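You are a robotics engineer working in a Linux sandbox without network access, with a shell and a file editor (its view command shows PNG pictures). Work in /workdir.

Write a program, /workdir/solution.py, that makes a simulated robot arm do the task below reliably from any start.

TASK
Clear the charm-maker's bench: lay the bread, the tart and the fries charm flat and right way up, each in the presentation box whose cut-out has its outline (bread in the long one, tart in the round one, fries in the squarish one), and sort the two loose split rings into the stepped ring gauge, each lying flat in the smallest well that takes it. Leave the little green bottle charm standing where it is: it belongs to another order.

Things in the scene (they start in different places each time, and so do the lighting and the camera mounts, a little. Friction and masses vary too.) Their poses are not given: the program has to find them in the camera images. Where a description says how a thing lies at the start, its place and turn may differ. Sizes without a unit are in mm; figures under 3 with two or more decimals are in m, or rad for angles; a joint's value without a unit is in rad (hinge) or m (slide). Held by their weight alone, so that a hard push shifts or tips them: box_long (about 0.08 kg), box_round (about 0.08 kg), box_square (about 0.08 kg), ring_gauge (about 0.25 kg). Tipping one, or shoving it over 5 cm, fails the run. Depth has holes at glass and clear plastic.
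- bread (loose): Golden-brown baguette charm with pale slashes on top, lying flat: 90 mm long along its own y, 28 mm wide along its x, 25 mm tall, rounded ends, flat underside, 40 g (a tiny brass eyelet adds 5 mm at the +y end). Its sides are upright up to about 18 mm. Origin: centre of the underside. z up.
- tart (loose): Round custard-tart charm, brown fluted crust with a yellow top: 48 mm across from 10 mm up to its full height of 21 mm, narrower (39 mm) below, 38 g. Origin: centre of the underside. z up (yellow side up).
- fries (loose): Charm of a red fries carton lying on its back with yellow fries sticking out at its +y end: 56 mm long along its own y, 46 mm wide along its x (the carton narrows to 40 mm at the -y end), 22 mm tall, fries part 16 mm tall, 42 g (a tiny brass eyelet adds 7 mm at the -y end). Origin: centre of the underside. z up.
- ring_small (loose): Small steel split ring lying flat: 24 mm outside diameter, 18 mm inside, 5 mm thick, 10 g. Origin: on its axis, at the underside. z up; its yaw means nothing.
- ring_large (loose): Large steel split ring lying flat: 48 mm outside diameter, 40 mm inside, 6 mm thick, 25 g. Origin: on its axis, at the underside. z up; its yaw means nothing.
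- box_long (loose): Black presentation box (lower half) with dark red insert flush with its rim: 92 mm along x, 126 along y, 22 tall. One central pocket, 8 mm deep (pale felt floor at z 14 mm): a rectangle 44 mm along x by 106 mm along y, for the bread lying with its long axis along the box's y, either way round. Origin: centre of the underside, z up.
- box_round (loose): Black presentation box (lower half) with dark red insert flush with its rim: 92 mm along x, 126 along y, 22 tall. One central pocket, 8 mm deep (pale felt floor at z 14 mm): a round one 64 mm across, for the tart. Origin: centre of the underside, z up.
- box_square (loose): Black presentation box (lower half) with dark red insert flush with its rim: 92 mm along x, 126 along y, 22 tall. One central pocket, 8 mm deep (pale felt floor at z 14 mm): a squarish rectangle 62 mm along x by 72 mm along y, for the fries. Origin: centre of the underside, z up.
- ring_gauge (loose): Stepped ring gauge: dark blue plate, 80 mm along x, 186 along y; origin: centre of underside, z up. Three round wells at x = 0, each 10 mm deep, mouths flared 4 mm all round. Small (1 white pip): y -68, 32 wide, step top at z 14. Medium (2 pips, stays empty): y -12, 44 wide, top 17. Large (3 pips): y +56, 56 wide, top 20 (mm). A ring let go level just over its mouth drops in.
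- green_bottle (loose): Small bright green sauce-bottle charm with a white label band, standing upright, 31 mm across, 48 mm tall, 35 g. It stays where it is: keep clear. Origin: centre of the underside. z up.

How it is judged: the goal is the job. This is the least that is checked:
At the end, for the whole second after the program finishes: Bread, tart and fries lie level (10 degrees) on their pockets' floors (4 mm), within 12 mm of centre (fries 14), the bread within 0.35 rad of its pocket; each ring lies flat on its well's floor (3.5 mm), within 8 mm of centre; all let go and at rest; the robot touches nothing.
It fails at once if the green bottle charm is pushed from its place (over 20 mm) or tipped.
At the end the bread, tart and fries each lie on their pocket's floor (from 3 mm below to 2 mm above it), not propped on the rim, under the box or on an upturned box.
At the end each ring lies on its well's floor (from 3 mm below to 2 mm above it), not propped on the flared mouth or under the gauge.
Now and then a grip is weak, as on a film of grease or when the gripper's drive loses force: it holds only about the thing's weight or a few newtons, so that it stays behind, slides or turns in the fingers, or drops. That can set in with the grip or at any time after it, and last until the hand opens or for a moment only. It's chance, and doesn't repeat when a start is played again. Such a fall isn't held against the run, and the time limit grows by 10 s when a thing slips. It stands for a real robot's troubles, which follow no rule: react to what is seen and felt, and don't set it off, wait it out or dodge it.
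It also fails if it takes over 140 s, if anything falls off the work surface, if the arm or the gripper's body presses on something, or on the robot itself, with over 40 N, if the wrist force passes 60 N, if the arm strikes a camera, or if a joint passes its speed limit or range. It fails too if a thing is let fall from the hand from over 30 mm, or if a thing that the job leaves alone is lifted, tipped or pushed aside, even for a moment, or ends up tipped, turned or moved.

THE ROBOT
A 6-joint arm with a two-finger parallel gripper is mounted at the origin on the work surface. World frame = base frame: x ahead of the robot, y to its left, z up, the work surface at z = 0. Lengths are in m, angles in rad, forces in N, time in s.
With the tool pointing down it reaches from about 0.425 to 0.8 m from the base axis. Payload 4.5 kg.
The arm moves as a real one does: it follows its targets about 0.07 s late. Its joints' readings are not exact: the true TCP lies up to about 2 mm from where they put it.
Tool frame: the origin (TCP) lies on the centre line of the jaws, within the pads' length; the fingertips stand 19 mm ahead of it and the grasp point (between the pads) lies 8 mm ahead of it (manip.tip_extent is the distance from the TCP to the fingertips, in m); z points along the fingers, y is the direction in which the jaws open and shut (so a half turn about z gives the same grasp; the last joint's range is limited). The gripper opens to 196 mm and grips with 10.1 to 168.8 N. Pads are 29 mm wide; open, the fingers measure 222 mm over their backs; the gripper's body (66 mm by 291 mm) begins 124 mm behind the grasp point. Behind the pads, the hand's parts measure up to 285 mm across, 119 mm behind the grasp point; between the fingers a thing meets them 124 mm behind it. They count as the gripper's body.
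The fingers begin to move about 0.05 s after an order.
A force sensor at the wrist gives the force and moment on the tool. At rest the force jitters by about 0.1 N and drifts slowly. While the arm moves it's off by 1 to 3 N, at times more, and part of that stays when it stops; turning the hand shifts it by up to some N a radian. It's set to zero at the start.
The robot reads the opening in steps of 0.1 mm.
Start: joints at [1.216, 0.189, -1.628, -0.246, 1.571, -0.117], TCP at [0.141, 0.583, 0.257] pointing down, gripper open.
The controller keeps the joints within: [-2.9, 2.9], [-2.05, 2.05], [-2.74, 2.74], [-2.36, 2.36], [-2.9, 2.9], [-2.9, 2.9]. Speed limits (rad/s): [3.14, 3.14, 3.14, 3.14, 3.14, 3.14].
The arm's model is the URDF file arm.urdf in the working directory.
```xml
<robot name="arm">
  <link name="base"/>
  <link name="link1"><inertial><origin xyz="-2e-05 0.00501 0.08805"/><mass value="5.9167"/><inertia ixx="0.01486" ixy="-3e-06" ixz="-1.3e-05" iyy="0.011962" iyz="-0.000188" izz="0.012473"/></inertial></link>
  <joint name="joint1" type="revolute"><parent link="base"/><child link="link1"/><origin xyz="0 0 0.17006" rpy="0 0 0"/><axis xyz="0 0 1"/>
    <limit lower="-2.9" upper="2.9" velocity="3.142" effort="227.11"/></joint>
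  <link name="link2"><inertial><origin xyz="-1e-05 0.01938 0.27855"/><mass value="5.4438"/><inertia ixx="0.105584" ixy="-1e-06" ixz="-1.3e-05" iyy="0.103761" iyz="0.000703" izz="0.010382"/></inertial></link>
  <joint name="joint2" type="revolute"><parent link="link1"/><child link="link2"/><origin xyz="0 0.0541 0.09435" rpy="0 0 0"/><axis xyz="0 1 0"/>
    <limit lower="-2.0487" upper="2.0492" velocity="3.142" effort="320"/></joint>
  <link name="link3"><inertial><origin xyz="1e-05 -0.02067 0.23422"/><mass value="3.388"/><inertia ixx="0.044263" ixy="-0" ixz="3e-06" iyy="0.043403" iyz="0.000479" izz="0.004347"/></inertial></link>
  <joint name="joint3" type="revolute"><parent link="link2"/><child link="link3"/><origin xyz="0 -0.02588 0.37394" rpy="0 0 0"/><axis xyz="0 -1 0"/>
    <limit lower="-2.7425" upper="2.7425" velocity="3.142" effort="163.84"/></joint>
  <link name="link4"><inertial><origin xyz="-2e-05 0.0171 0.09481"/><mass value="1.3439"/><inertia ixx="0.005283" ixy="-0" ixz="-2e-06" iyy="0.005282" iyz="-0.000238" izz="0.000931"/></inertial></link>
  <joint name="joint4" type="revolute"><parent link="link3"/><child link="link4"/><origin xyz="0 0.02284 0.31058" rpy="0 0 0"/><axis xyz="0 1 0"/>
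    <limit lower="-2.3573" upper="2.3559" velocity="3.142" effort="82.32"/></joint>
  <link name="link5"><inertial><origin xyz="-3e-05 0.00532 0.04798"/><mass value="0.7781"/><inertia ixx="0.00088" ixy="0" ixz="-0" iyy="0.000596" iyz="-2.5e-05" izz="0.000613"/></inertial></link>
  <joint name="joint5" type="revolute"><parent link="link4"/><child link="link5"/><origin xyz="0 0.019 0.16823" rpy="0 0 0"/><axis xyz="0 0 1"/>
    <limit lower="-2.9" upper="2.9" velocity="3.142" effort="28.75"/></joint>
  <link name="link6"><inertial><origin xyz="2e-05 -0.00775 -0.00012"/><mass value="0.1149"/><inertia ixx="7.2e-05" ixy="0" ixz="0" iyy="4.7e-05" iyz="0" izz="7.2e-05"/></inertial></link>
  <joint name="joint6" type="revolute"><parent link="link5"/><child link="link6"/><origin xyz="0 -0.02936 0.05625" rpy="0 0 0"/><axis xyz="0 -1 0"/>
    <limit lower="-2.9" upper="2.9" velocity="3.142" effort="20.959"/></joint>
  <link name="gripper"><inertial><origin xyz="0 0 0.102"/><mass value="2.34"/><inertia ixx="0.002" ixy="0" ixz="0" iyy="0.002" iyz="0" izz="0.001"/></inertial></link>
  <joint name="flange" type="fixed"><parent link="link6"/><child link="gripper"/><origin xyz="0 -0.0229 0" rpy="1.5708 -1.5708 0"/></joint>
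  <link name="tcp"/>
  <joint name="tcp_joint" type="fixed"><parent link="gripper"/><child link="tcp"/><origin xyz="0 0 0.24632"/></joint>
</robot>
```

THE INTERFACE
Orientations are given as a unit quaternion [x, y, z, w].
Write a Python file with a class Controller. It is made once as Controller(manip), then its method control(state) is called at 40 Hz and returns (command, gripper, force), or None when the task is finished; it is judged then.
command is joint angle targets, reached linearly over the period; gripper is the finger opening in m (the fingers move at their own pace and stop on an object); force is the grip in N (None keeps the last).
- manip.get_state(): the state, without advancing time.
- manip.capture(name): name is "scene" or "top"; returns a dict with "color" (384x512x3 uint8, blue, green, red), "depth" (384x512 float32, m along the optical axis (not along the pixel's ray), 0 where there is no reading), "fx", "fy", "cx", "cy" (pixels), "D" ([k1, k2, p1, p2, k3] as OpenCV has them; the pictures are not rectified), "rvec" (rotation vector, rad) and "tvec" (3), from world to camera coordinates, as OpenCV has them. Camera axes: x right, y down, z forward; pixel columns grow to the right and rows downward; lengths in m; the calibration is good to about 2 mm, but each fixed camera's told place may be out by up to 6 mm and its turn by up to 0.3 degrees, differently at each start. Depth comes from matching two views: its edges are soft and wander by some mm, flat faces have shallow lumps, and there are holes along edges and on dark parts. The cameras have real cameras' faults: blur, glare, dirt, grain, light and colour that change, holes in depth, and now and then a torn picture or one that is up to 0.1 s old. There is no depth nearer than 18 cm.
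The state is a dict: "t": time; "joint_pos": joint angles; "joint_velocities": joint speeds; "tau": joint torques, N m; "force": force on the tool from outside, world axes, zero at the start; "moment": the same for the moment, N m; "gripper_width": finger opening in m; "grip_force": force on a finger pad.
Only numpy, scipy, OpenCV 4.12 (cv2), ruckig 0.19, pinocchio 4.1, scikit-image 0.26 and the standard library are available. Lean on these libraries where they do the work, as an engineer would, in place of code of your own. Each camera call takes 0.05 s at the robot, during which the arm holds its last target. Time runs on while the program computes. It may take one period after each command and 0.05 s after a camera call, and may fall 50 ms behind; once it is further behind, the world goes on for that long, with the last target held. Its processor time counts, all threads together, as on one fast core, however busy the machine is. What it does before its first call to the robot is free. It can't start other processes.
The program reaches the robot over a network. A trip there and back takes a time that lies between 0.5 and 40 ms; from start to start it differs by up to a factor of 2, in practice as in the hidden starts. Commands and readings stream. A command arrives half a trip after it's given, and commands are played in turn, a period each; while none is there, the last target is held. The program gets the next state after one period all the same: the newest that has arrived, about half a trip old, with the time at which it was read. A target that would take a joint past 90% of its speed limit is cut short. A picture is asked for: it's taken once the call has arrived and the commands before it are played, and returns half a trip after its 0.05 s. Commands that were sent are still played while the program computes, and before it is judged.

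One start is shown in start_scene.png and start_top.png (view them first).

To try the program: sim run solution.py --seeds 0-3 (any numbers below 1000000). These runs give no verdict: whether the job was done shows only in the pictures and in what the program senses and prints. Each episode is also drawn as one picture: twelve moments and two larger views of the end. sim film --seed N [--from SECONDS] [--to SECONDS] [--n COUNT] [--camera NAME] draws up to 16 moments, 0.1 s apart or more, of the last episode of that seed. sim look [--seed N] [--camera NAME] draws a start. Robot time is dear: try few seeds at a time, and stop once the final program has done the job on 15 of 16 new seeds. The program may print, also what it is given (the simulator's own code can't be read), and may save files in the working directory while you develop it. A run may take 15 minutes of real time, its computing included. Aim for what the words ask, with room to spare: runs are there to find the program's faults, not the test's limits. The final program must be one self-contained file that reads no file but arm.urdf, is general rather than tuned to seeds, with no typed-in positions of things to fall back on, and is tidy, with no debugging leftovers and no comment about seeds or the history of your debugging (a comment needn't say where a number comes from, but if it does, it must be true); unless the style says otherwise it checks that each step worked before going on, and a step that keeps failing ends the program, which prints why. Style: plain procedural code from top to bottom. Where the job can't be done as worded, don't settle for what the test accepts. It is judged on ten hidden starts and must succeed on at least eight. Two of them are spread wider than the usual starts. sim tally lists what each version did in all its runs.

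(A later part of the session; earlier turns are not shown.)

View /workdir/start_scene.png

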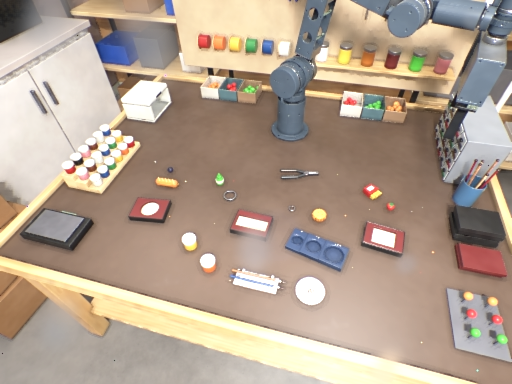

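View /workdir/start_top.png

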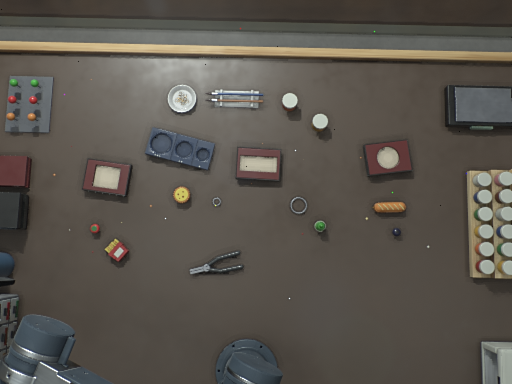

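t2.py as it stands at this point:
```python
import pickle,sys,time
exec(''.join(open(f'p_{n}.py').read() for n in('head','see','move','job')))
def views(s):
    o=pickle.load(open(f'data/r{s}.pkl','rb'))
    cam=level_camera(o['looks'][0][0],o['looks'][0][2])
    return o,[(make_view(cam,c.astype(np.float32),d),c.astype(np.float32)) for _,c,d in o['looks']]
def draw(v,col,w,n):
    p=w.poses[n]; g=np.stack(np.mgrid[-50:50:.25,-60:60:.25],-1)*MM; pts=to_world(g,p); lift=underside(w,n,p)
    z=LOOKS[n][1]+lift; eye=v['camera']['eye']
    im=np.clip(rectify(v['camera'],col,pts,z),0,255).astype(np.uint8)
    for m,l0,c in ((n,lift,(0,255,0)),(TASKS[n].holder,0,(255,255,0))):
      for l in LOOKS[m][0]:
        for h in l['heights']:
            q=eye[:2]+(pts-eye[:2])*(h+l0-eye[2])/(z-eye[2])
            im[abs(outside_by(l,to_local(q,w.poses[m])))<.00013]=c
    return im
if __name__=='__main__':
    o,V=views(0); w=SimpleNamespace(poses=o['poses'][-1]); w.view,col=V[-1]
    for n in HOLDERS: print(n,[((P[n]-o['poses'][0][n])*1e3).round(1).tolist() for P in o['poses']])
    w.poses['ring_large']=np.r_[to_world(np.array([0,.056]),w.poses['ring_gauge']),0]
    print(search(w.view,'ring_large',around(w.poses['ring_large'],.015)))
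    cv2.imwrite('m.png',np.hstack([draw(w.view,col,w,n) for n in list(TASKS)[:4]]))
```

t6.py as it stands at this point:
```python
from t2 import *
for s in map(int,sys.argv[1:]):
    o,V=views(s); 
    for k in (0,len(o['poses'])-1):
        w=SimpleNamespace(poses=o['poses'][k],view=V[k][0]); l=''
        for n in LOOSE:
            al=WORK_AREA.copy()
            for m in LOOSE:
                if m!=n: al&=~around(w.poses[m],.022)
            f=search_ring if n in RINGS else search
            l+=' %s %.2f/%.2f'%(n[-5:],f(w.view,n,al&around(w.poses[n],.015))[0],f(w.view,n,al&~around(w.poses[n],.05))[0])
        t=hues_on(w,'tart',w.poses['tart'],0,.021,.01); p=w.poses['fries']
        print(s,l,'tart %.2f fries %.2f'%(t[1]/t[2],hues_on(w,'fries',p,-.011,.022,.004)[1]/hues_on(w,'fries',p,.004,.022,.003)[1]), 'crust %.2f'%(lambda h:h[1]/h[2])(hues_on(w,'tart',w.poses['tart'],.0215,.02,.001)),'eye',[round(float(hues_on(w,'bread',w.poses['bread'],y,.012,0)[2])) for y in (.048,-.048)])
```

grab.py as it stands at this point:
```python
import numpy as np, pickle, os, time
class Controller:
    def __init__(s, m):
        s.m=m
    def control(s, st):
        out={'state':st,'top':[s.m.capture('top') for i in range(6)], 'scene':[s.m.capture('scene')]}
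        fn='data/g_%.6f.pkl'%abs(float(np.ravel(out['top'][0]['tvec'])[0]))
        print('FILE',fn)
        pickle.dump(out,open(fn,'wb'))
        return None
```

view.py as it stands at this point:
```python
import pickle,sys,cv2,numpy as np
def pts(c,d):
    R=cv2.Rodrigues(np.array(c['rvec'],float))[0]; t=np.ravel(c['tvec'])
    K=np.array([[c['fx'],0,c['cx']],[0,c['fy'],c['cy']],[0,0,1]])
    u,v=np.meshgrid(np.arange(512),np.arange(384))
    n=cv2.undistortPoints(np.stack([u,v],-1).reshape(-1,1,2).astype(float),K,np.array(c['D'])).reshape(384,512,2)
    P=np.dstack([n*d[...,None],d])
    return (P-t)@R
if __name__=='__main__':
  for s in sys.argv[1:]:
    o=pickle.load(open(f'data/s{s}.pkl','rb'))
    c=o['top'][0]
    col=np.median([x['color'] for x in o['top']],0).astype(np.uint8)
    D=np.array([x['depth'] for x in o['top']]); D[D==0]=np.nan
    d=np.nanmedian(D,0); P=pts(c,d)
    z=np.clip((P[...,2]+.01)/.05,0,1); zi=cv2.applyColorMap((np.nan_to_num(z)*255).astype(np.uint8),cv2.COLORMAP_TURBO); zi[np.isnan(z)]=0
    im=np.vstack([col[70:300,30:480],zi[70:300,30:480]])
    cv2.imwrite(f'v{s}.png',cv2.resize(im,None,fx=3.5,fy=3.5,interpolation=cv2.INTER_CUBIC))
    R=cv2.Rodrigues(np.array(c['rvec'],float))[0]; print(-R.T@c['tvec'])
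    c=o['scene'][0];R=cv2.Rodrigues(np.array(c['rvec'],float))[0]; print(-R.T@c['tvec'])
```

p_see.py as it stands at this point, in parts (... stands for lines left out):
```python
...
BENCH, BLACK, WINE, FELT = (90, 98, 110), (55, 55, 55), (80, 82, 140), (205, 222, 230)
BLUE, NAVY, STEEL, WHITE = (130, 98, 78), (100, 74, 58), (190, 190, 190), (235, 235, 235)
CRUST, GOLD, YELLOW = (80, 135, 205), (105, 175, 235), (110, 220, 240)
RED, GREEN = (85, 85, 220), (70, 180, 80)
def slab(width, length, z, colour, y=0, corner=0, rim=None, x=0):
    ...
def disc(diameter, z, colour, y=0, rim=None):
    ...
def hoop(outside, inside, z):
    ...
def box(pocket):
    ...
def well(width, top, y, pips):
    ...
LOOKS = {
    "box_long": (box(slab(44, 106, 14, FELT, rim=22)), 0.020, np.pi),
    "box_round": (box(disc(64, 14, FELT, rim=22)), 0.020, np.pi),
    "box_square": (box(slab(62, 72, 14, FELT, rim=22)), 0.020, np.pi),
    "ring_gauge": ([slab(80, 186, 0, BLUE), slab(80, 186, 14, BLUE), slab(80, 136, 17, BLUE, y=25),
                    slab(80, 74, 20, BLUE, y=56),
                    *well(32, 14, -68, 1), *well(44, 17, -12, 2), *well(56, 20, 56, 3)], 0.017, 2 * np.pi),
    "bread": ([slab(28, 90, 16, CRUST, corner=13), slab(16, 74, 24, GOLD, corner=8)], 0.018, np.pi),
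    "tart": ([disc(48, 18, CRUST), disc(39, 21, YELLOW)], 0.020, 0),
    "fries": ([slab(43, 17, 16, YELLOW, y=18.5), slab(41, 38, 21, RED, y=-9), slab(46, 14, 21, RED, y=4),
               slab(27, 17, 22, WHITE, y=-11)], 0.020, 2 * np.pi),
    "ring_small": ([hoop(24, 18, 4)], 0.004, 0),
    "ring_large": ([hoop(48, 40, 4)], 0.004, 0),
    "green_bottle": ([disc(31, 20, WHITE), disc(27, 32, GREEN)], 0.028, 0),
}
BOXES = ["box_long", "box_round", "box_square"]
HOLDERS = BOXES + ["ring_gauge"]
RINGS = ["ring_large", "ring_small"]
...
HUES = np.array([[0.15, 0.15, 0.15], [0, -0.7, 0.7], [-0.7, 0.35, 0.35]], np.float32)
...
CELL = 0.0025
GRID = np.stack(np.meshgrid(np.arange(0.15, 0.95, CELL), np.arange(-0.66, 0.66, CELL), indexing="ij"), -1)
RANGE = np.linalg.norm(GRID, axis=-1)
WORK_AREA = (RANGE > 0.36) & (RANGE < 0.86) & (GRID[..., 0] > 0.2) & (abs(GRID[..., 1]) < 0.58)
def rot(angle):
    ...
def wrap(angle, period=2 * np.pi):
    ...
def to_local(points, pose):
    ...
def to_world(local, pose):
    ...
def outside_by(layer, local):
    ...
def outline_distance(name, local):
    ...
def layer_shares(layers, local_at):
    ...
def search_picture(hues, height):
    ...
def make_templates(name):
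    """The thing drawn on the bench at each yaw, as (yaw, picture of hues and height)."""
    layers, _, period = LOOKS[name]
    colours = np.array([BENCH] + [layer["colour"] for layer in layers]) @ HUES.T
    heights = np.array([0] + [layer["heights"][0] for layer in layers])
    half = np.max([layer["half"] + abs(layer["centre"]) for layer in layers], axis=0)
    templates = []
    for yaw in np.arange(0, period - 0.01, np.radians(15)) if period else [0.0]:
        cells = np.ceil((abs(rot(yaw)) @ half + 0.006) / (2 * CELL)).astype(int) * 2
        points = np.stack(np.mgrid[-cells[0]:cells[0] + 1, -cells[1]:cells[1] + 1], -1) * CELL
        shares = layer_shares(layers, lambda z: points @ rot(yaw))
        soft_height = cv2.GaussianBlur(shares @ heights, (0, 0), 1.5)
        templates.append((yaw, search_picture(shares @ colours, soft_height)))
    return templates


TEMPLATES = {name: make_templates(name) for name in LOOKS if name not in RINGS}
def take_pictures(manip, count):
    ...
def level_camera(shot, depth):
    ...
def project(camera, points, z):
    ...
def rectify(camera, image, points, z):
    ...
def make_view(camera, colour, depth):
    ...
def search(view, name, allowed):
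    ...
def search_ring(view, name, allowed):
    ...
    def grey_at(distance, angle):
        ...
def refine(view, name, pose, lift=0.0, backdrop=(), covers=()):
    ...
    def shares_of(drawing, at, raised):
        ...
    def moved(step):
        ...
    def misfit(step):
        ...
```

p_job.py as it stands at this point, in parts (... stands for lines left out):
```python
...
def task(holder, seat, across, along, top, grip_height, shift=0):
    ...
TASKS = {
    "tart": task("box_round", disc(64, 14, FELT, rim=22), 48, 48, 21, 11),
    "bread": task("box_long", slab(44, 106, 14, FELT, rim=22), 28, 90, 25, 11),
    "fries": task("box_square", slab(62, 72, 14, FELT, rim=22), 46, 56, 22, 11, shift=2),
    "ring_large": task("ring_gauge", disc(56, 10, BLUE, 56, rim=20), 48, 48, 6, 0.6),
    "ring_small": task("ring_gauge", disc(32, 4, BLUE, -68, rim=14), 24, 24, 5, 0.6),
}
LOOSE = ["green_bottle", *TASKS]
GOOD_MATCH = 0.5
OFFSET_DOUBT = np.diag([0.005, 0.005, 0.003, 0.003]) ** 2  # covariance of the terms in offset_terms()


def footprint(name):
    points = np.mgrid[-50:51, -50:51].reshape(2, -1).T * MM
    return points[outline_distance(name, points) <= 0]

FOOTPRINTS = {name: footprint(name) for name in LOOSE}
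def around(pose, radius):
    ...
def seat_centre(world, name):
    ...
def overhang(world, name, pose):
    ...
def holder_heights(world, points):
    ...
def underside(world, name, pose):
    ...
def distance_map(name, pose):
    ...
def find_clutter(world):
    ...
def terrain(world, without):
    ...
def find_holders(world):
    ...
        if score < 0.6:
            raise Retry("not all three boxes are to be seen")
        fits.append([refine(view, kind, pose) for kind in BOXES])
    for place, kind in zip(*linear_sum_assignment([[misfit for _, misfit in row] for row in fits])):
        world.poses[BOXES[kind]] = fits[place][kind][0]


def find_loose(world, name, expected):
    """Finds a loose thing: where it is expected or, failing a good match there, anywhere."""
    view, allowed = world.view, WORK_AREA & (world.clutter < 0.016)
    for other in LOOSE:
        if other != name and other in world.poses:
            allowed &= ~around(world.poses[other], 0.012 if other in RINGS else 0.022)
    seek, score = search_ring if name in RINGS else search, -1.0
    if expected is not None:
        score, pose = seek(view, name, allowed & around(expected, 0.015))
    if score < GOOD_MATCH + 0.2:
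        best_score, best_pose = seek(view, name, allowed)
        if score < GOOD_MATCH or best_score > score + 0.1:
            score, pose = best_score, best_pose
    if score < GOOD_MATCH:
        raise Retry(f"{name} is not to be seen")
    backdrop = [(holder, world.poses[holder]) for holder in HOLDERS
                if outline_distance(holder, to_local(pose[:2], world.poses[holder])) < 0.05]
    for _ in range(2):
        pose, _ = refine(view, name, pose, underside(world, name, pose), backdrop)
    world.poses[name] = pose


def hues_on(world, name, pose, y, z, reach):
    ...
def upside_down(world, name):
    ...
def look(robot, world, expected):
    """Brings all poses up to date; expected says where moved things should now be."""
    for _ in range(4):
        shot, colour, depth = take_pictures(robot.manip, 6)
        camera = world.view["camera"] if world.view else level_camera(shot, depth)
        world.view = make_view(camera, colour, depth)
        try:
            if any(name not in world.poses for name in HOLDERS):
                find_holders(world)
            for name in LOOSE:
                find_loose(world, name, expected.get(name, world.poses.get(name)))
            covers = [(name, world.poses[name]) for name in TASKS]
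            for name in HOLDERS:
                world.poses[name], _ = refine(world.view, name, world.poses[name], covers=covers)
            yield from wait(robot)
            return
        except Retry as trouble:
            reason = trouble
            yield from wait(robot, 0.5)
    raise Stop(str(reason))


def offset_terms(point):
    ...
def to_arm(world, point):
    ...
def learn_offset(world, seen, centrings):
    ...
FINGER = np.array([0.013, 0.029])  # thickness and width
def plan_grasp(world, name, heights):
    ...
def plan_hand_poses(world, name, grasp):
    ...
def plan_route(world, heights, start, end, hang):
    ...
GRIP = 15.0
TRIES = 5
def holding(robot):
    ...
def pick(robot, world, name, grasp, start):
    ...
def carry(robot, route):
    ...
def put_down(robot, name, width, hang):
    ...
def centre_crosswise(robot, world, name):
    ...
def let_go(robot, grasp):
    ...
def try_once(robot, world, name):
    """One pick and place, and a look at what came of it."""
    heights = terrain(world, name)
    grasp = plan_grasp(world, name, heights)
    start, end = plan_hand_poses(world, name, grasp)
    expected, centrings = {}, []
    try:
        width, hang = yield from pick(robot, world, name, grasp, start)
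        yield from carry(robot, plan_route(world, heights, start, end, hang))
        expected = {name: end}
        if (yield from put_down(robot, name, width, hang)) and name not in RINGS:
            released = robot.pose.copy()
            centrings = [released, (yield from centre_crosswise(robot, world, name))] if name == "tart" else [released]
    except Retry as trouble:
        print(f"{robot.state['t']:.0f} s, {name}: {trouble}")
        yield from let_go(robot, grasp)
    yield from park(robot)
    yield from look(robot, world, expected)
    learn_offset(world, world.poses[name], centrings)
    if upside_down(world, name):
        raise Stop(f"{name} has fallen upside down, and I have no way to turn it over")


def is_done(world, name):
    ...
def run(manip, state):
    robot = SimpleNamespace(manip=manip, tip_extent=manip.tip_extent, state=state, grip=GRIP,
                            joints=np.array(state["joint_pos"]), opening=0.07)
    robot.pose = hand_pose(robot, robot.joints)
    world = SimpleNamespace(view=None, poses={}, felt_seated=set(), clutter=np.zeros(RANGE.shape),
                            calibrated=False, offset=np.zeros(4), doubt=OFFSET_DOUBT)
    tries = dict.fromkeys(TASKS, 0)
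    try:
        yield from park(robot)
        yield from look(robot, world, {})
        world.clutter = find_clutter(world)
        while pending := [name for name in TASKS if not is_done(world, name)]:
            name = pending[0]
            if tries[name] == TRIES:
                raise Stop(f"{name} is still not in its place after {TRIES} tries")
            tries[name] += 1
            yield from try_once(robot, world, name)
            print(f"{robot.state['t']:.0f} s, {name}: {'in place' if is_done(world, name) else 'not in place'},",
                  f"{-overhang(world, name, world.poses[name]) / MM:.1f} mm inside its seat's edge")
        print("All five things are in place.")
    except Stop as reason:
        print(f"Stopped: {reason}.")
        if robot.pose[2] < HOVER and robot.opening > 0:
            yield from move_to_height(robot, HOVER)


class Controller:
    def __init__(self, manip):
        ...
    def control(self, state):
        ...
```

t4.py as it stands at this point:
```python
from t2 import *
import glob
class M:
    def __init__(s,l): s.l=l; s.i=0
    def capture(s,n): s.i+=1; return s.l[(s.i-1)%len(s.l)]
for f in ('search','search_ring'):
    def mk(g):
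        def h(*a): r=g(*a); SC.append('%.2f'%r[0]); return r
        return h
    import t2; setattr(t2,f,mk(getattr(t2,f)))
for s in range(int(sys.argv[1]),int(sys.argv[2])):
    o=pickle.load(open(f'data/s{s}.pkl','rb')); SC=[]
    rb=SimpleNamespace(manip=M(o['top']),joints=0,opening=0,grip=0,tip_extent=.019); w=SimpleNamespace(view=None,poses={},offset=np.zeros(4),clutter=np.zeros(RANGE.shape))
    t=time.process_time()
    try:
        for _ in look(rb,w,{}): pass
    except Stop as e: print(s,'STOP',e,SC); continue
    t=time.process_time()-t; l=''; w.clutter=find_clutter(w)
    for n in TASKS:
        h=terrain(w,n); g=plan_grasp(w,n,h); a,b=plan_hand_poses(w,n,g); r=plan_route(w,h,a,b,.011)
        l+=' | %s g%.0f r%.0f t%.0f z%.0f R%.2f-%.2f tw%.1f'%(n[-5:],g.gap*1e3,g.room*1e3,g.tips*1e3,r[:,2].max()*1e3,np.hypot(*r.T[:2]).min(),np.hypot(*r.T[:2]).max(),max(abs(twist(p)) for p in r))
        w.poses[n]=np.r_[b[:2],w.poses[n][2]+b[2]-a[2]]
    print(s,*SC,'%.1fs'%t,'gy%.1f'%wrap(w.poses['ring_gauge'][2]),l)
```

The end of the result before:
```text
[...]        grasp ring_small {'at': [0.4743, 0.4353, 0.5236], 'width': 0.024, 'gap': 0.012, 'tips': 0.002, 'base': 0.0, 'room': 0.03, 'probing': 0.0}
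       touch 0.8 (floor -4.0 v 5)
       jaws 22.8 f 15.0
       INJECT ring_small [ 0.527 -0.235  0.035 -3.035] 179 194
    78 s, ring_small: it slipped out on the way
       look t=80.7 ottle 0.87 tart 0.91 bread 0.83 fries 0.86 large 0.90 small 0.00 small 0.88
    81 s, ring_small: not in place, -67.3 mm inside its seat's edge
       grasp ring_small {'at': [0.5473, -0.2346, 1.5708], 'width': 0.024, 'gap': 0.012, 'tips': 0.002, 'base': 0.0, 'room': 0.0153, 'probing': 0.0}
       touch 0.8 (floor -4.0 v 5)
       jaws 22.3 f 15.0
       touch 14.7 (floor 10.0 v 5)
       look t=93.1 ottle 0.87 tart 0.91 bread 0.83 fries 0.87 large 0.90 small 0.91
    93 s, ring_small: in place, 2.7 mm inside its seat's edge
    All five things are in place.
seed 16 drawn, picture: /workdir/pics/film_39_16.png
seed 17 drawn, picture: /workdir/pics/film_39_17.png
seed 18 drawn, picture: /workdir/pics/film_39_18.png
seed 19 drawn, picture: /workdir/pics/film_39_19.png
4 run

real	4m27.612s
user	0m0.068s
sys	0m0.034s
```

```bash
cd /workdir; python3 - <<'E'
import pickle,numpy as np,cv2
o=pickle.load(open('data/r18.pkl','rb'))
ims=[cv2.resize(np.clip(o['looks'][i][1][90:260,60:470],0,255).astype(np.uint8),None,fx=2.4,fy=2.4,interpolation=cv2.INTER_CUBIC) for i in (0,2,3,4,5,6)]
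cv2.imwrite('m.png',np.vstack([np.hstack(ims[i:i+2]) for i in (0,2,4)]))
E
```

View /workdir/m.png

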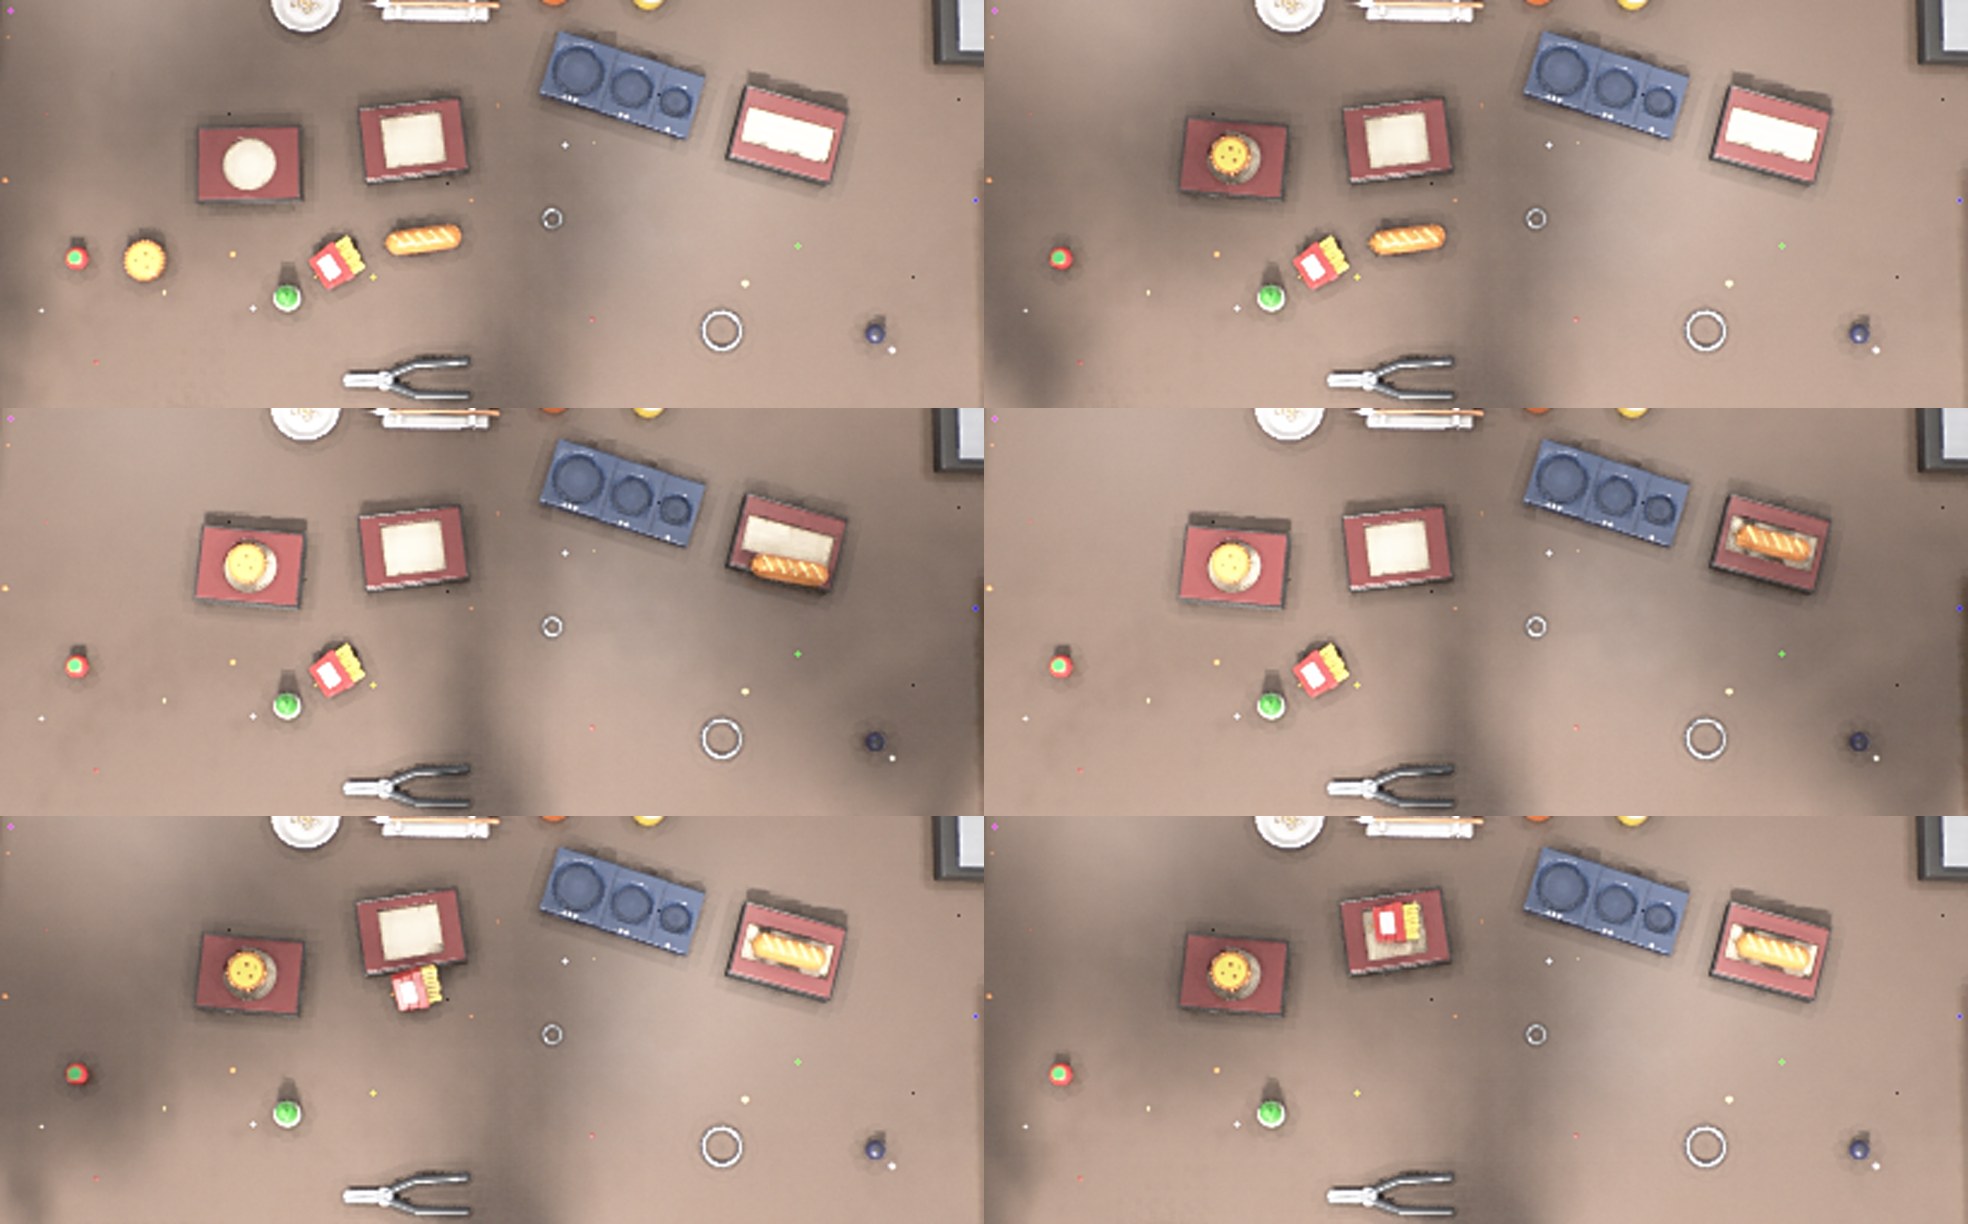

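```bash
cd /workdir; python3 - <<'E'
s=open('p_see.py').read()
s=s.replace('''    """The thing drawn on the bench at each yaw, as (yaw, picture of hues and height)."""''','''    """The thing drawn on the bench at each yaw, as (yaw, picture); bright things also overexposed."""''')
s=s.replace('''    colours = np.array([BENCH] + [layer["colour"] for layer in layers]) @ HUES.T
''','''    colours = np.array([BENCH] + [layer["colour"] for layer in layers])
''')
s=s.replace('''        templates.append((yaw, search_picture(shares @ colours, soft_height)))''','''        for exposure in (1.0,) if name in HOLDERS else (1.0, 1.45):
            hues = shares @ np.minimum(exposure * colours, 255) @ HUES.T
            templates.append((yaw, search_picture(hues, soft_height)))''')
open('p_see.py','w').write(s)
s=open('p_job.py').read()
a=s.index('def find_loose'); b=s.index('    seek, score')
s=s[:a]+'''def standing_out(world):
    """Map cells where something rises well above the bench and the holders."""
    measured = rectify(world.view["camera"], world.view["height"], GRID, 0.025)
    return cv2.GaussianBlur(measured, (0, 0), 1) - ndimage.maximum_filter(holder_heights(world, GRID), 5) > 0.008


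def find_loose(world, name, expected, allowed):
    """Finds a loose thing: where it is expected or, failing a good match there, anywhere allowed."""
    view, allowed = world.view, allowed & WORK_AREA & (world.clutter < 0.016)
    for other in LOOSE:
        if other != name and other in world.poses:
            allowed &= ~around(world.poses[other], 0.012 if other in RINGS else 0.022)
'''+s[b:]
s=s.replace('''            for name in LOOSE:
                find_loose(world, name, expected.get(name, world.poses.get(name)))''','''            raised = standing_out(world)
            for name in LOOSE:
                find_loose(world, name, expected.get(name, world.poses.get(name)), WORK_AREA if name in RINGS else raised)''')
s=s.replace('GOOD_MATCH = 0.5\n','GOOD_MATCH = 0.45\n').replace('if score < GOOD_MATCH + 0.2:','if score < 0.7:')
open('p_job.py','w').write(s)
E
cat > t6.py <<'E'
from t2 import *
for s in map(int,sys.argv[1:]):
    o,V=views(s); res={n:[9,-9,9] for n in LOOSE[:4]}
    K=len(o['poses']); 
    w=SimpleNamespace(poses=o['poses'][0],view=V[0][0]); cl=find_clutter(w)
    for k in range(K):
        w=SimpleNamespace(poses=dict(o['poses'][k]),view=V[k][0])
        if s==18 and k>4: w.poses['bread']=o['poses'][4]['bread']
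        R=standing_out(w)
        for n in LOOSE[:4]:
            al=WORK_AREA&R&((cl<.016)|(k==0))
            for m in LOOSE:
                if m!=n: al&=~around(w.poses[m],.022)
            r=res[n]; r[0]=min(r[0],search(w.view,n,al&around(w.poses[n],.015))[0]); r[2]=min(r[2],R[around(w.poses[n],.006)].mean())
            if k in(0,K-1): r[1]=max(r[1],search(w.view,n,al&~around(w.poses[n],.05))[0])
    print(s,*['%s %.2f/%.2f g%.1f'%(n[-5:],*r) for n,r in res.items()],flush=True)
E
export OMP_NUM_THREADS=1; (python3 t6.py 0 1 3 4 5 & python3 t6.py 6 7 8 9 10 & python3 t6.py 11 12 13 14 15 & python3 t6.py 16 17 18 19; wait)
```

```text
0 ottle 0.91/0.51 g1.0 tart 0.87/0.60 g1.0 bread 0.79/0.54 g1.0 fries 0.78/0.55 g1.0
11 ottle 0.87/0.55 g1.0 tart 0.78/0.57 g1.0 bread 0.82/0.50 g1.0 fries 0.90/0.56 g1.0
16 ottle 0.91/0.50 g1.0 tart 0.84/0.60 g1.0 bread 0.84/0.56 g1.0 fries 0.79/0.54 g1.0
6 ottle 0.90/0.52 g1.0 tart 0.90/0.65 g1.0 bread 0.86/0.55 g1.0 fries 0.87/0.59 g1.0
1 ottle 0.87/0.55 g1.0 tart 0.89/0.63 g1.0 bread 0.83/0.56 g1.0 fries 0.89/0.54 g1.0
12 ottle 0.83/0.54 g1.0 tart 0.80/0.57 g1.0 bread 0.76/0.54 g1.0 fries 0.88/0.50 g1.0
17 ottle 0.92/0.53 g1.0 tart 0.88/0.62 g1.0 bread 0.84/0.54 g1.0 fries 0.86/0.56 g1.0
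7 ottle 0.90/0.54 g1.0 tart 0.90/0.60 g1.0 bread 0.79/0.53 g1.0 fries 0.87/0.52 g1.0
3 ottle 0.87/0.53 g1.0 tart 0.90/0.60 g1.0 bread 0.83/0.56 g1.0 fries 0.86/0.55 g1.0
13 ottle 0.89/0.54 g1.0 tart 0.92/0.65 g1.0 bread 0.80/0.56 g1.0 fries 0.86/0.58 g1.0
8 ottle 0.84/0.56 g1.0 tart 0.91/0.67 g1.0 bread 0.78/0.55 g1.0 fries 0.87/0.58 g1.0
18 ottle 0.86/0.53 g1.0 tart 0.71/0.59 g1.0 bread 0.67/0.53 g1.0 fries 0.72/0.51 g1.0
14 ottle 0.91/0.52 g1.0 tart 0.89/0.63 g1.0 bread 0.80/0.54 g1.0 fries 0.86/0.56 g1.0
4 ottle 0.90/0.53 g1.0 tart 0.92/0.60 g1.0 bread 0.84/0.56 g1.0 fries 0.88/0.54 g1.0
5 ottle 0.87/0.54 g1.0 tart 0.89/0.61 g1.0 bread 0.78/0.58 g1.0 fries 0.84/0.53 g1.0
19 ottle 0.86/0.52 g1.0 tart 0.83/0.63 g1.0 bread 0.82/0.51 g1.0 fries 0.86/0.54 g1.0
15 ottle 0.87/0.51 g1.0 tart 0.89/0.61 g1.0 bread 0.80/0.57 g1.0 fries 0.84/0.54 g1.0
9 ottle 0.89/0.51 g1.0 tart 0.74/0.57 g1.0 bread 0.73/0.46 g1.0 fries 0.72/0.47 g1.0
10 ottle 0.86/0.55 g1.0 tart 0.79/0.59 g1.0 bread 0.81/0.56 g1.0 fries 0.82/0.52 g1.0
```

```bash
cd /workdir; sim run grab.py --seeds 100-127 | awk '/^seed/{s=$2; sub(":","",s)} /FILE/{print "mv "$2" data/s"s".pkl"}' | sh
python3 - <<'E'
s=open('p_job.py').read()
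s=s.replace('allowed &= ~around(world.poses[other], 0.012 if other in RINGS else 0.022)','allowed &= distance_map(other, world.poses[other]) > (0 if other in RINGS else 0.006)')
s=s.replace('''        yield from park(robot)
        yield from look(robot, world, {})
        world.clutter = find_clutter(world)
''','''        yield from look(robot, world, {})
        world.clutter = find_clutter(world)
        yield from park(robot)
''')
open('p_job.py','w').write(s)
E
cat >> t4.py <<'E'
E
sed -i 's/^    for n in TASKS:$/    ALL.append([w.poses[n].copy() for n in LOOKS])\n&/; s/^for s in range(int/ALL=[]\n&/' t4.py; echo "np.save('data/all%s.npy'%sys.argv[1],ALL)" >> t4.py
export OMP_NUM_THREADS=1; (python3 t4.py 100 110 & python3 t4.py 110 119 & python3 t4.py 119 128 &  python3 t4.py 0 16 >/dev/null; wait) | sort
cat > t7.py <<'E'
import glob,pickle,numpy as np,cv2
from view import pts
A=np.concatenate([np.load(f) for f in glob.glob('data/all*.npy')])
print('r',np.hypot(A[...,0],A[...,1]).min(0).round(2),np.hypot(A[...,0],A[...,1]).max(0).round(2)); print('bear',abs(np.arctan2(A[...,1],A[...,0])).max(0).round(2),'|y|',abs(A[...,1]).max(0).round(2))
im=np.zeros((650,900,3),np.uint8); f=lambda x,y:(int((.9-y)*500),int((1-x)*500))
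for s in (0,1,2,3,4,5):
  for cam in ('scene','top'):
    c=pickle.load(open(f'data/s{s}.pkl','rb'))[cam][0]; P=pts(c,c['depth'])[c['depth']>0]; P=P[(P[:,2]>.05)&(P[:,2]<.225)]
    for p in P[np.argsort(P[:,2])]: cv2.circle(im,f(*p[:2]),1,(0,0,255) if p[2]>.125 else (0,160,160),-1)
for p in A.reshape(-1,3): cv2.circle(im,f(*p[:2]),2,(255,255,255),-1)
for y in (-.6,.6): cv2.line(im,f(1,y),f(-.3,y),(90,90,90))
cv2.line(im,f(0,1),f(0,-1),(90,90,90))
cv2.imwrite('m.png',im)
E
python3 t7.py
```

View /workdir/m.png

```text
100 0.86 0.94 0.93 0.92 0.91 0.95 0.92 0.92 0.88 0.82 3.4s gy0.0  | tart g12 r30 t11 z45 R0.57-0.68 tw1.8 | bread g12 r29 t11 z45 R0.55-0.69 tw2.3 | fries g12 r30 t11 z45 R0.51-0.71 tw1.1 | large g12 r30 t2 z45 R0.42-0.53 tw1.2 | small g12 r30 t2 z45 R0.50-0.54 tw1.7
101 0.88 0.89 0.93 0.90 0.89 0.97 0.92 0.91 0.88 0.86 3.3s gy0.0  | tart g12 r30 t11 z45 R0.44-0.47 tw1.6 | bread g12 r13 t11 z45 R0.55-0.67 tw1.8 | fries g12 r30 t11 z45 R0.51-0.68 tw1.3 | large g12 r30 t2 z59 R0.55-0.73 tw1.5 | small g12 r30 t2 z45 R0.62-0.75 tw0.9
102 0.88 0.87 0.93 0.83 0.82 0.96 0.94 0.90 0.92 0.81 3.3s gy0.3  | tart g12 r30 t11 z48 R0.45-0.62 tw1.5 | bread g12 r29 t11 z45 R0.50-0.67 tw1.5 | fries g12 r30 t11 z45 R0.43-0.70 tw1.8 | large g12 r30 t2 z45 R0.42-0.67 tw1.9 | small g12 r30 t2 z45 R0.55-0.66 tw1.6
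103 0.93 0.93 0.90 0.91 0.91 0.95 0.92 0.93 0.82 0.84 3.4s gy-0.2  | tart g12 r30 t11 z45 R0.48-0.64 tw1.4 | bread g12 r30 t11 z69 R0.53-0.78 tw0.8 | fries g12 r30 t11 z45 R0.43-0.67 tw1.5 | large g12 r30 t2 z45 R0.53-0.58 tw0.8 | small g12 r30 t2 z45 R0.43-0.53 tw2.2
104 0.88 0.92 0.92 0.93 0.88 0.95 0.91 0.93 0.90 0.85 3.2s gy-0.0  | tart g12 r30 t11 z45 R0.63-0.68 tw1.3 | bread g12 r28 t11 z45 R0.52-0.61 tw1.6 | fries g12 r30 t11 z45 R0.43-0.57 tw1.8 | large g12 r30 t2 z45 R0.57-0.63 tw1.2 | small g12 r30 t2 z45 R0.44-0.69 tw1.0
105 0.74 0.93 0.92 0.77 0.91 0.96 0.91 0.95 0.91 0.83 3.3s gy0.0  | tart g12 r30 t11 z48 R0.47-0.71 tw1.7 | bread g12 r30 t11 z45 R0.52-0.58 tw1.2 | fries g12 r30 t11 z45 R0.53-0.68 tw1.7 | large g12 r30 t2 z45 R0.43-0.68 tw1.6 | small g12 r30 t2 z45 R0.43-0.68 tw1.5
106 0.89 0.91 0.91 0.84 0.86 0.94 0.92 0.91 0.91 0.90 3.3s gy-0.3  | tart g12 r30 t11 z45 R0.55-0.70 tw1.7 | bread g12 r29 t11 z45 R0.55-0.71 tw1.5 | fries g12 r30 t11 z45 R0.51-0.59 tw1.1 | large g12 r30 t2 z45 R0.43-0.70 tw1.8 | small g12 r30 t2 z45 R0.53-0.75 tw2.0
107 0.90 0.89 0.96 0.94 0.89 0.96 0.94 0.94 0.89 0.84 3.2s gy0.3  | tart g12 r30 t11 z45 R0.50-0.64 tw1.4 | bread g12 r30 t11 z45 R0.55-0.69 tw1.1 | fries g12 r30 t11 z45 R0.42-0.67 tw1.6 | large g12 r30 t2 z45 R0.45-0.61 tw1.7 | small g12 r28 t2 z71 R0.46-0.58 tw1.7
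108 0.84 0.89 0.90 0.85 0.55 0.97 0.90 0.95 0.89 0.85 3.5s gy-0.2  | tart g12 r30 t11 z45 R0.44-0.68 tw0.4 | bread g12 r30 t11 z45 R0.43-0.66 tw1.0 | fries g12 r26 t11 z45 R0.45-0.66 tw1.4 | large g12 r30 t2 z45 R0.45-0.59 tw0.9 | small g12 r30 t2 z45 R0.44-0.52 tw1.2
109 0.91 0.92 0.95 0.95 0.90 0.94 0.93 0.89 0.88 0.86 3.4s gy0.2  | tart g12 r30 t11 z45 R0.46-0.66 tw0.9 | bread g12 r30 t11 z45 R0.43-0.55 tw1.3 | fries g12 r30 t11 z62 R0.44-0.68 tw1.2 | large g12 r30 t2 z45 R0.53-0.65 tw1.6 | small g12 r30 t2 z45 R0.54-0.67 tw1.8
110 STOP the ring gauge is not to be seen ['0.57', '0.57', '0.57', '0.57']
111 0.90 0.87 0.92 0.90 0.91 0.94 0.93 0.91 0.88 0.84 3.4s gy0.3  | tart g12 r30 t11 z45 R0.43-0.58 tw0.9 | bread g12 r30 t11 z45 R0.51-0.65 tw1.6 | fries g12 r27 t11 z45 R0.43-0.56 tw1.3 | large g12 r30 t2 z45 R0.51-0.67 tw1.0 | small g12 r30 t2 z45 R0.49-0.75 tw0.8
112 0.80 0.90 0.90 0.82 0.87 0.95 0.91 0.89 0.85 0.84 3.4s gy0.0  | tart g12 r30 t11 z45 R0.42-0.53 tw1.4 | bread g12 r30 t11 z45 R0.45-0.61 tw1.5 | fries g12 r30 t11 z45 R0.57-0.72 tw0.8 | large g12 r30 t2 z45 R0.43-0.74 tw1.6 | small g12 r30 t2 z45 R0.43-0.68 tw1.2
113 0.84 0.93 0.93 0.94 0.86 0.98 0.93 0.93 0.90 0.87 3.5s gy0.1  | tart g12 r30 t11 z45 R0.52-0.64 tw1.4 | bread g12 r30 t11 z45 R0.54-0.70 tw1.0 | fries g12 r30 t11 z45 R0.49-0.60 tw1.6 | large g12 r30 t2 z45 R0.44-0.65 tw1.5 | small g12 r30 t2 z45 R0.55-0.68 tw1.4
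114 0.84 0.86 0.90 0.92 0.82 0.95 0.91 0.93 0.86 0.87 3.6s gy0.3  | tart g12 r30 t11 z45 R0.52-0.72 tw1.1 | bread g12 r30 t11 z45 R0.43-0.71 tw1.2 | fries g12 r30 t11 z45 R0.43-0.61 tw1.1 | large g12 r30 t2 z45 R0.48-0.74 tw1.8 | small g12 r30 t2 z45 R0.43-0.64 tw1.5
115 0.75 0.87 0.90 0.80 0.88 0.95 0.92 0.89 0.86 0.77 3.6s gy0.1  | tart g12 r27 t11 z45 R0.50-0.59 tw1.1 | bread g12 r30 t11 z45 R0.47-0.62 tw1.1 | fries g12 r27 t11 z45 R0.44-0.57 tw1.3 | large g12 r30 t2 z45 R0.48-0.64 tw1.2 | small g12 r30 t2 z45 R0.43-0.70 tw2.2
116 0.85 0.94 0.92 0.82 0.88 0.97 0.93 0.93 0.90 0.87 3.4s gy-0.1  | tart g12 r30 t11 z45 R0.45-0.59 tw1.3 | bread g12 r30 t11 z45 R0.43-0.64 tw1.7 | fries g12 r30 t14 z45 R0.44-0.60 tw2.1 | large g12 r30 t2 z45 R0.43-0.58 tw2.3 | small g12 r30 t2 z45 R0.47-0.50 tw1.0
117 0.87 0.86 0.89 0.85 0.86 0.93 0.91 0.92 0.91 0.82 3.5s gy0.2  | tart g12 r30 t11 z45 R0.46-0.58 tw1.4 | bread g12 r30 t11 z45 R0.55-0.72 tw0.8 | fries g12 r30 t11 z45 R0.43-0.72 tw1.4 | large g12 r30 t2 z45 R0.43-0.65 tw1.6 | small g12 r30 t2 z45 R0.47-0.67 tw1.8
118 0.87 0.94 0.91 0.90 0.93 0.96 0.92 0.91 0.87 0.81 3.6s gy0.1  | tart g12 r30 t11 z45 R0.51-0.69 tw2.2 | bread g12 r30 t11 z45 R0.42-0.68 tw1.2 | fries g12 r30 t11 z45 R0.54-0.68 tw1.6 | large g12 r30 t2 z45 R0.50-0.63 tw1.4 | small g12 r19 t2 z45 R0.53-0.74 tw1.6
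119 0.84 0.94 0.96 0.94 0.92 0.92 0.90 0.94 0.89 0.86 3.3s gy-0.1  | tart g12 r30 t11 z48 R0.47-0.60 tw0.8 | bread g12 r30 t11 z45 R0.54-0.71 tw1.6 | fries g12 r30 t11 z45 R0.55-0.70 tw0.8 | large g12 r30 t2 z45 R0.50-0.72 tw1.2 | small g12 r30 t2 z45 R0.47-0.62 tw1.8
120 0.79 0.91 0.94 0.96 0.91 0.98 0.95 0.94 0.91 0.81 3.6s gy-0.1  | tart g12 r30 t11 z48 R0.43-0.70 tw0.6 | bread g12 r30 t11 z45 R0.43-0.59 tw1.9 | fries g12 r30 t11 z45 R0.50-0.60 tw1.3 | large g12 r30 t2 z45 R0.44-0.70 tw1.4 | small g12 r30 t2 z45 R0.49-0.74 tw1.2
121 0.81 0.89 0.86 0.79 0.87 0.93 0.92 0.91 0.78 0.80 3.5s gy0.1  | tart g12 r22 t11 z48 R0.44-0.66 tw1.4 | bread g12 r30 t11 z45 R0.45-0.55 tw1.5 | fries g12 r10 t11 z45 R0.42-0.66 tw1.9 | large g12 r30 t2 z45 R0.47-0.56 tw1.2 | small g12 r30 t2 z45 R0.47-0.62 tw1.4
122 0.75 0.83 0.89 0.89 0.87 0.93 0.91 0.89 0.80 0.82 3.6s gy-0.0  | tart g12 r30 t11 z45 R0.48-0.63 tw1.3 | bread g12 r30 t11 z45 R0.43-0.56 tw2.1 | fries g12 r23 t11 z45 R0.46-0.62 tw2.0 | large g12 r30 t2 z45 R0.46-0.70 tw2.3 | small g12 r30 t2 z45 R0.44-0.63 tw2.0
123 0.74 0.88 0.88 0.82 0.85 0.91 0.91 0.91 0.80 0.74 3.4s gy0.1  | tart g12 r30 t11 z48 R0.43-0.58 tw1.8 | bread g12 r30 t11 z45 R0.44-0.63 tw1.9 | fries g12 r30 t11 z45 R0.43-0.65 tw1.6 | large g12 r30 t2 z45 R0.53-0.75 tw1.1 | small g12 r30 t2 z45 R0.45-0.64 tw1.3
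124 0.89 0.90 0.95 0.90 0.90 0.96 0.96 0.95 0.87 0.92 3.2s gy-0.0  | tart g12 r30 t11 z45 R0.48-0.64 tw1.8 | bread g12 r30 t11 z45 R0.56-0.66 tw1.5 | fries g12 r30 t11 z45 R0.46-0.64 tw2.0 | large g12 r30 t2 z47 R0.44-0.69 tw1.4 | small g12 r30 t2 z45 R0.55-0.73 tw1.2
125 0.88 0.88 0.89 0.89 0.81 0.94 0.83 0.90 0.85 0.79 3.5s gy-0.3  | tart g12 r30 t11 z45 R0.44-0.75 tw2.1 | bread g12 r30 t11 z45 R0.51-0.79 tw1.6 | fries g12 r30 t11 z71 R0.42-0.49 tw1.7 | large g12 r30 t2 z45 R0.54-0.58 tw1.4 | small g12 r30 t2 z45 R0.47-0.62 tw1.2
126 0.77 0.91 0.94 0.94 0.92 0.94 0.93 0.93 0.92 0.87 3.7s gy-0.1  | tart g12 r30 t11 z45 R0.43-0.61 tw1.0 | bread g12 r30 t11 z45 R0.45-0.69 tw1.0 | fries g12 r16 t11 z45 R0.59-0.68 tw2.2 | large g12 r30 t2 z45 R0.51-0.66 tw1.7 | small g12 r30 t2 z45 R0.47-0.64 tw1.5
127 0.77 0.88 0.89 0.89 0.87 0.94 0.88 0.89 0.87 0.87 3.9s gy-0.1  | tart g12 r30 t11 z45 R0.43-0.65 tw1.2 | bread g12 r30 t11 z45 R0.53-0.70 tw1.3 | fries g12 r30 t11 z45 R0.44-0.57 tw1.0 | large g12 r30 t2 z45 R0.50-0.68 tw1.1 | small g12 r19 t2 z71 R0.47-0.74 tw2.1
r [0.45 0.47 0.49 0.48 0.42 0.42 0.42 0.42 0.42 0.38] [0.72 0.72 0.72 0.72 0.62 0.68 0.68 0.63 0.62 0.77]
bear [0.69 0.72 0.68 0.72 0.87 0.83 0.87 0.89 0.9  0.75] |y| [0.43 0.41 0.4  0.43 0.39 0.43 0.44 0.44 0.43 0.37]
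```

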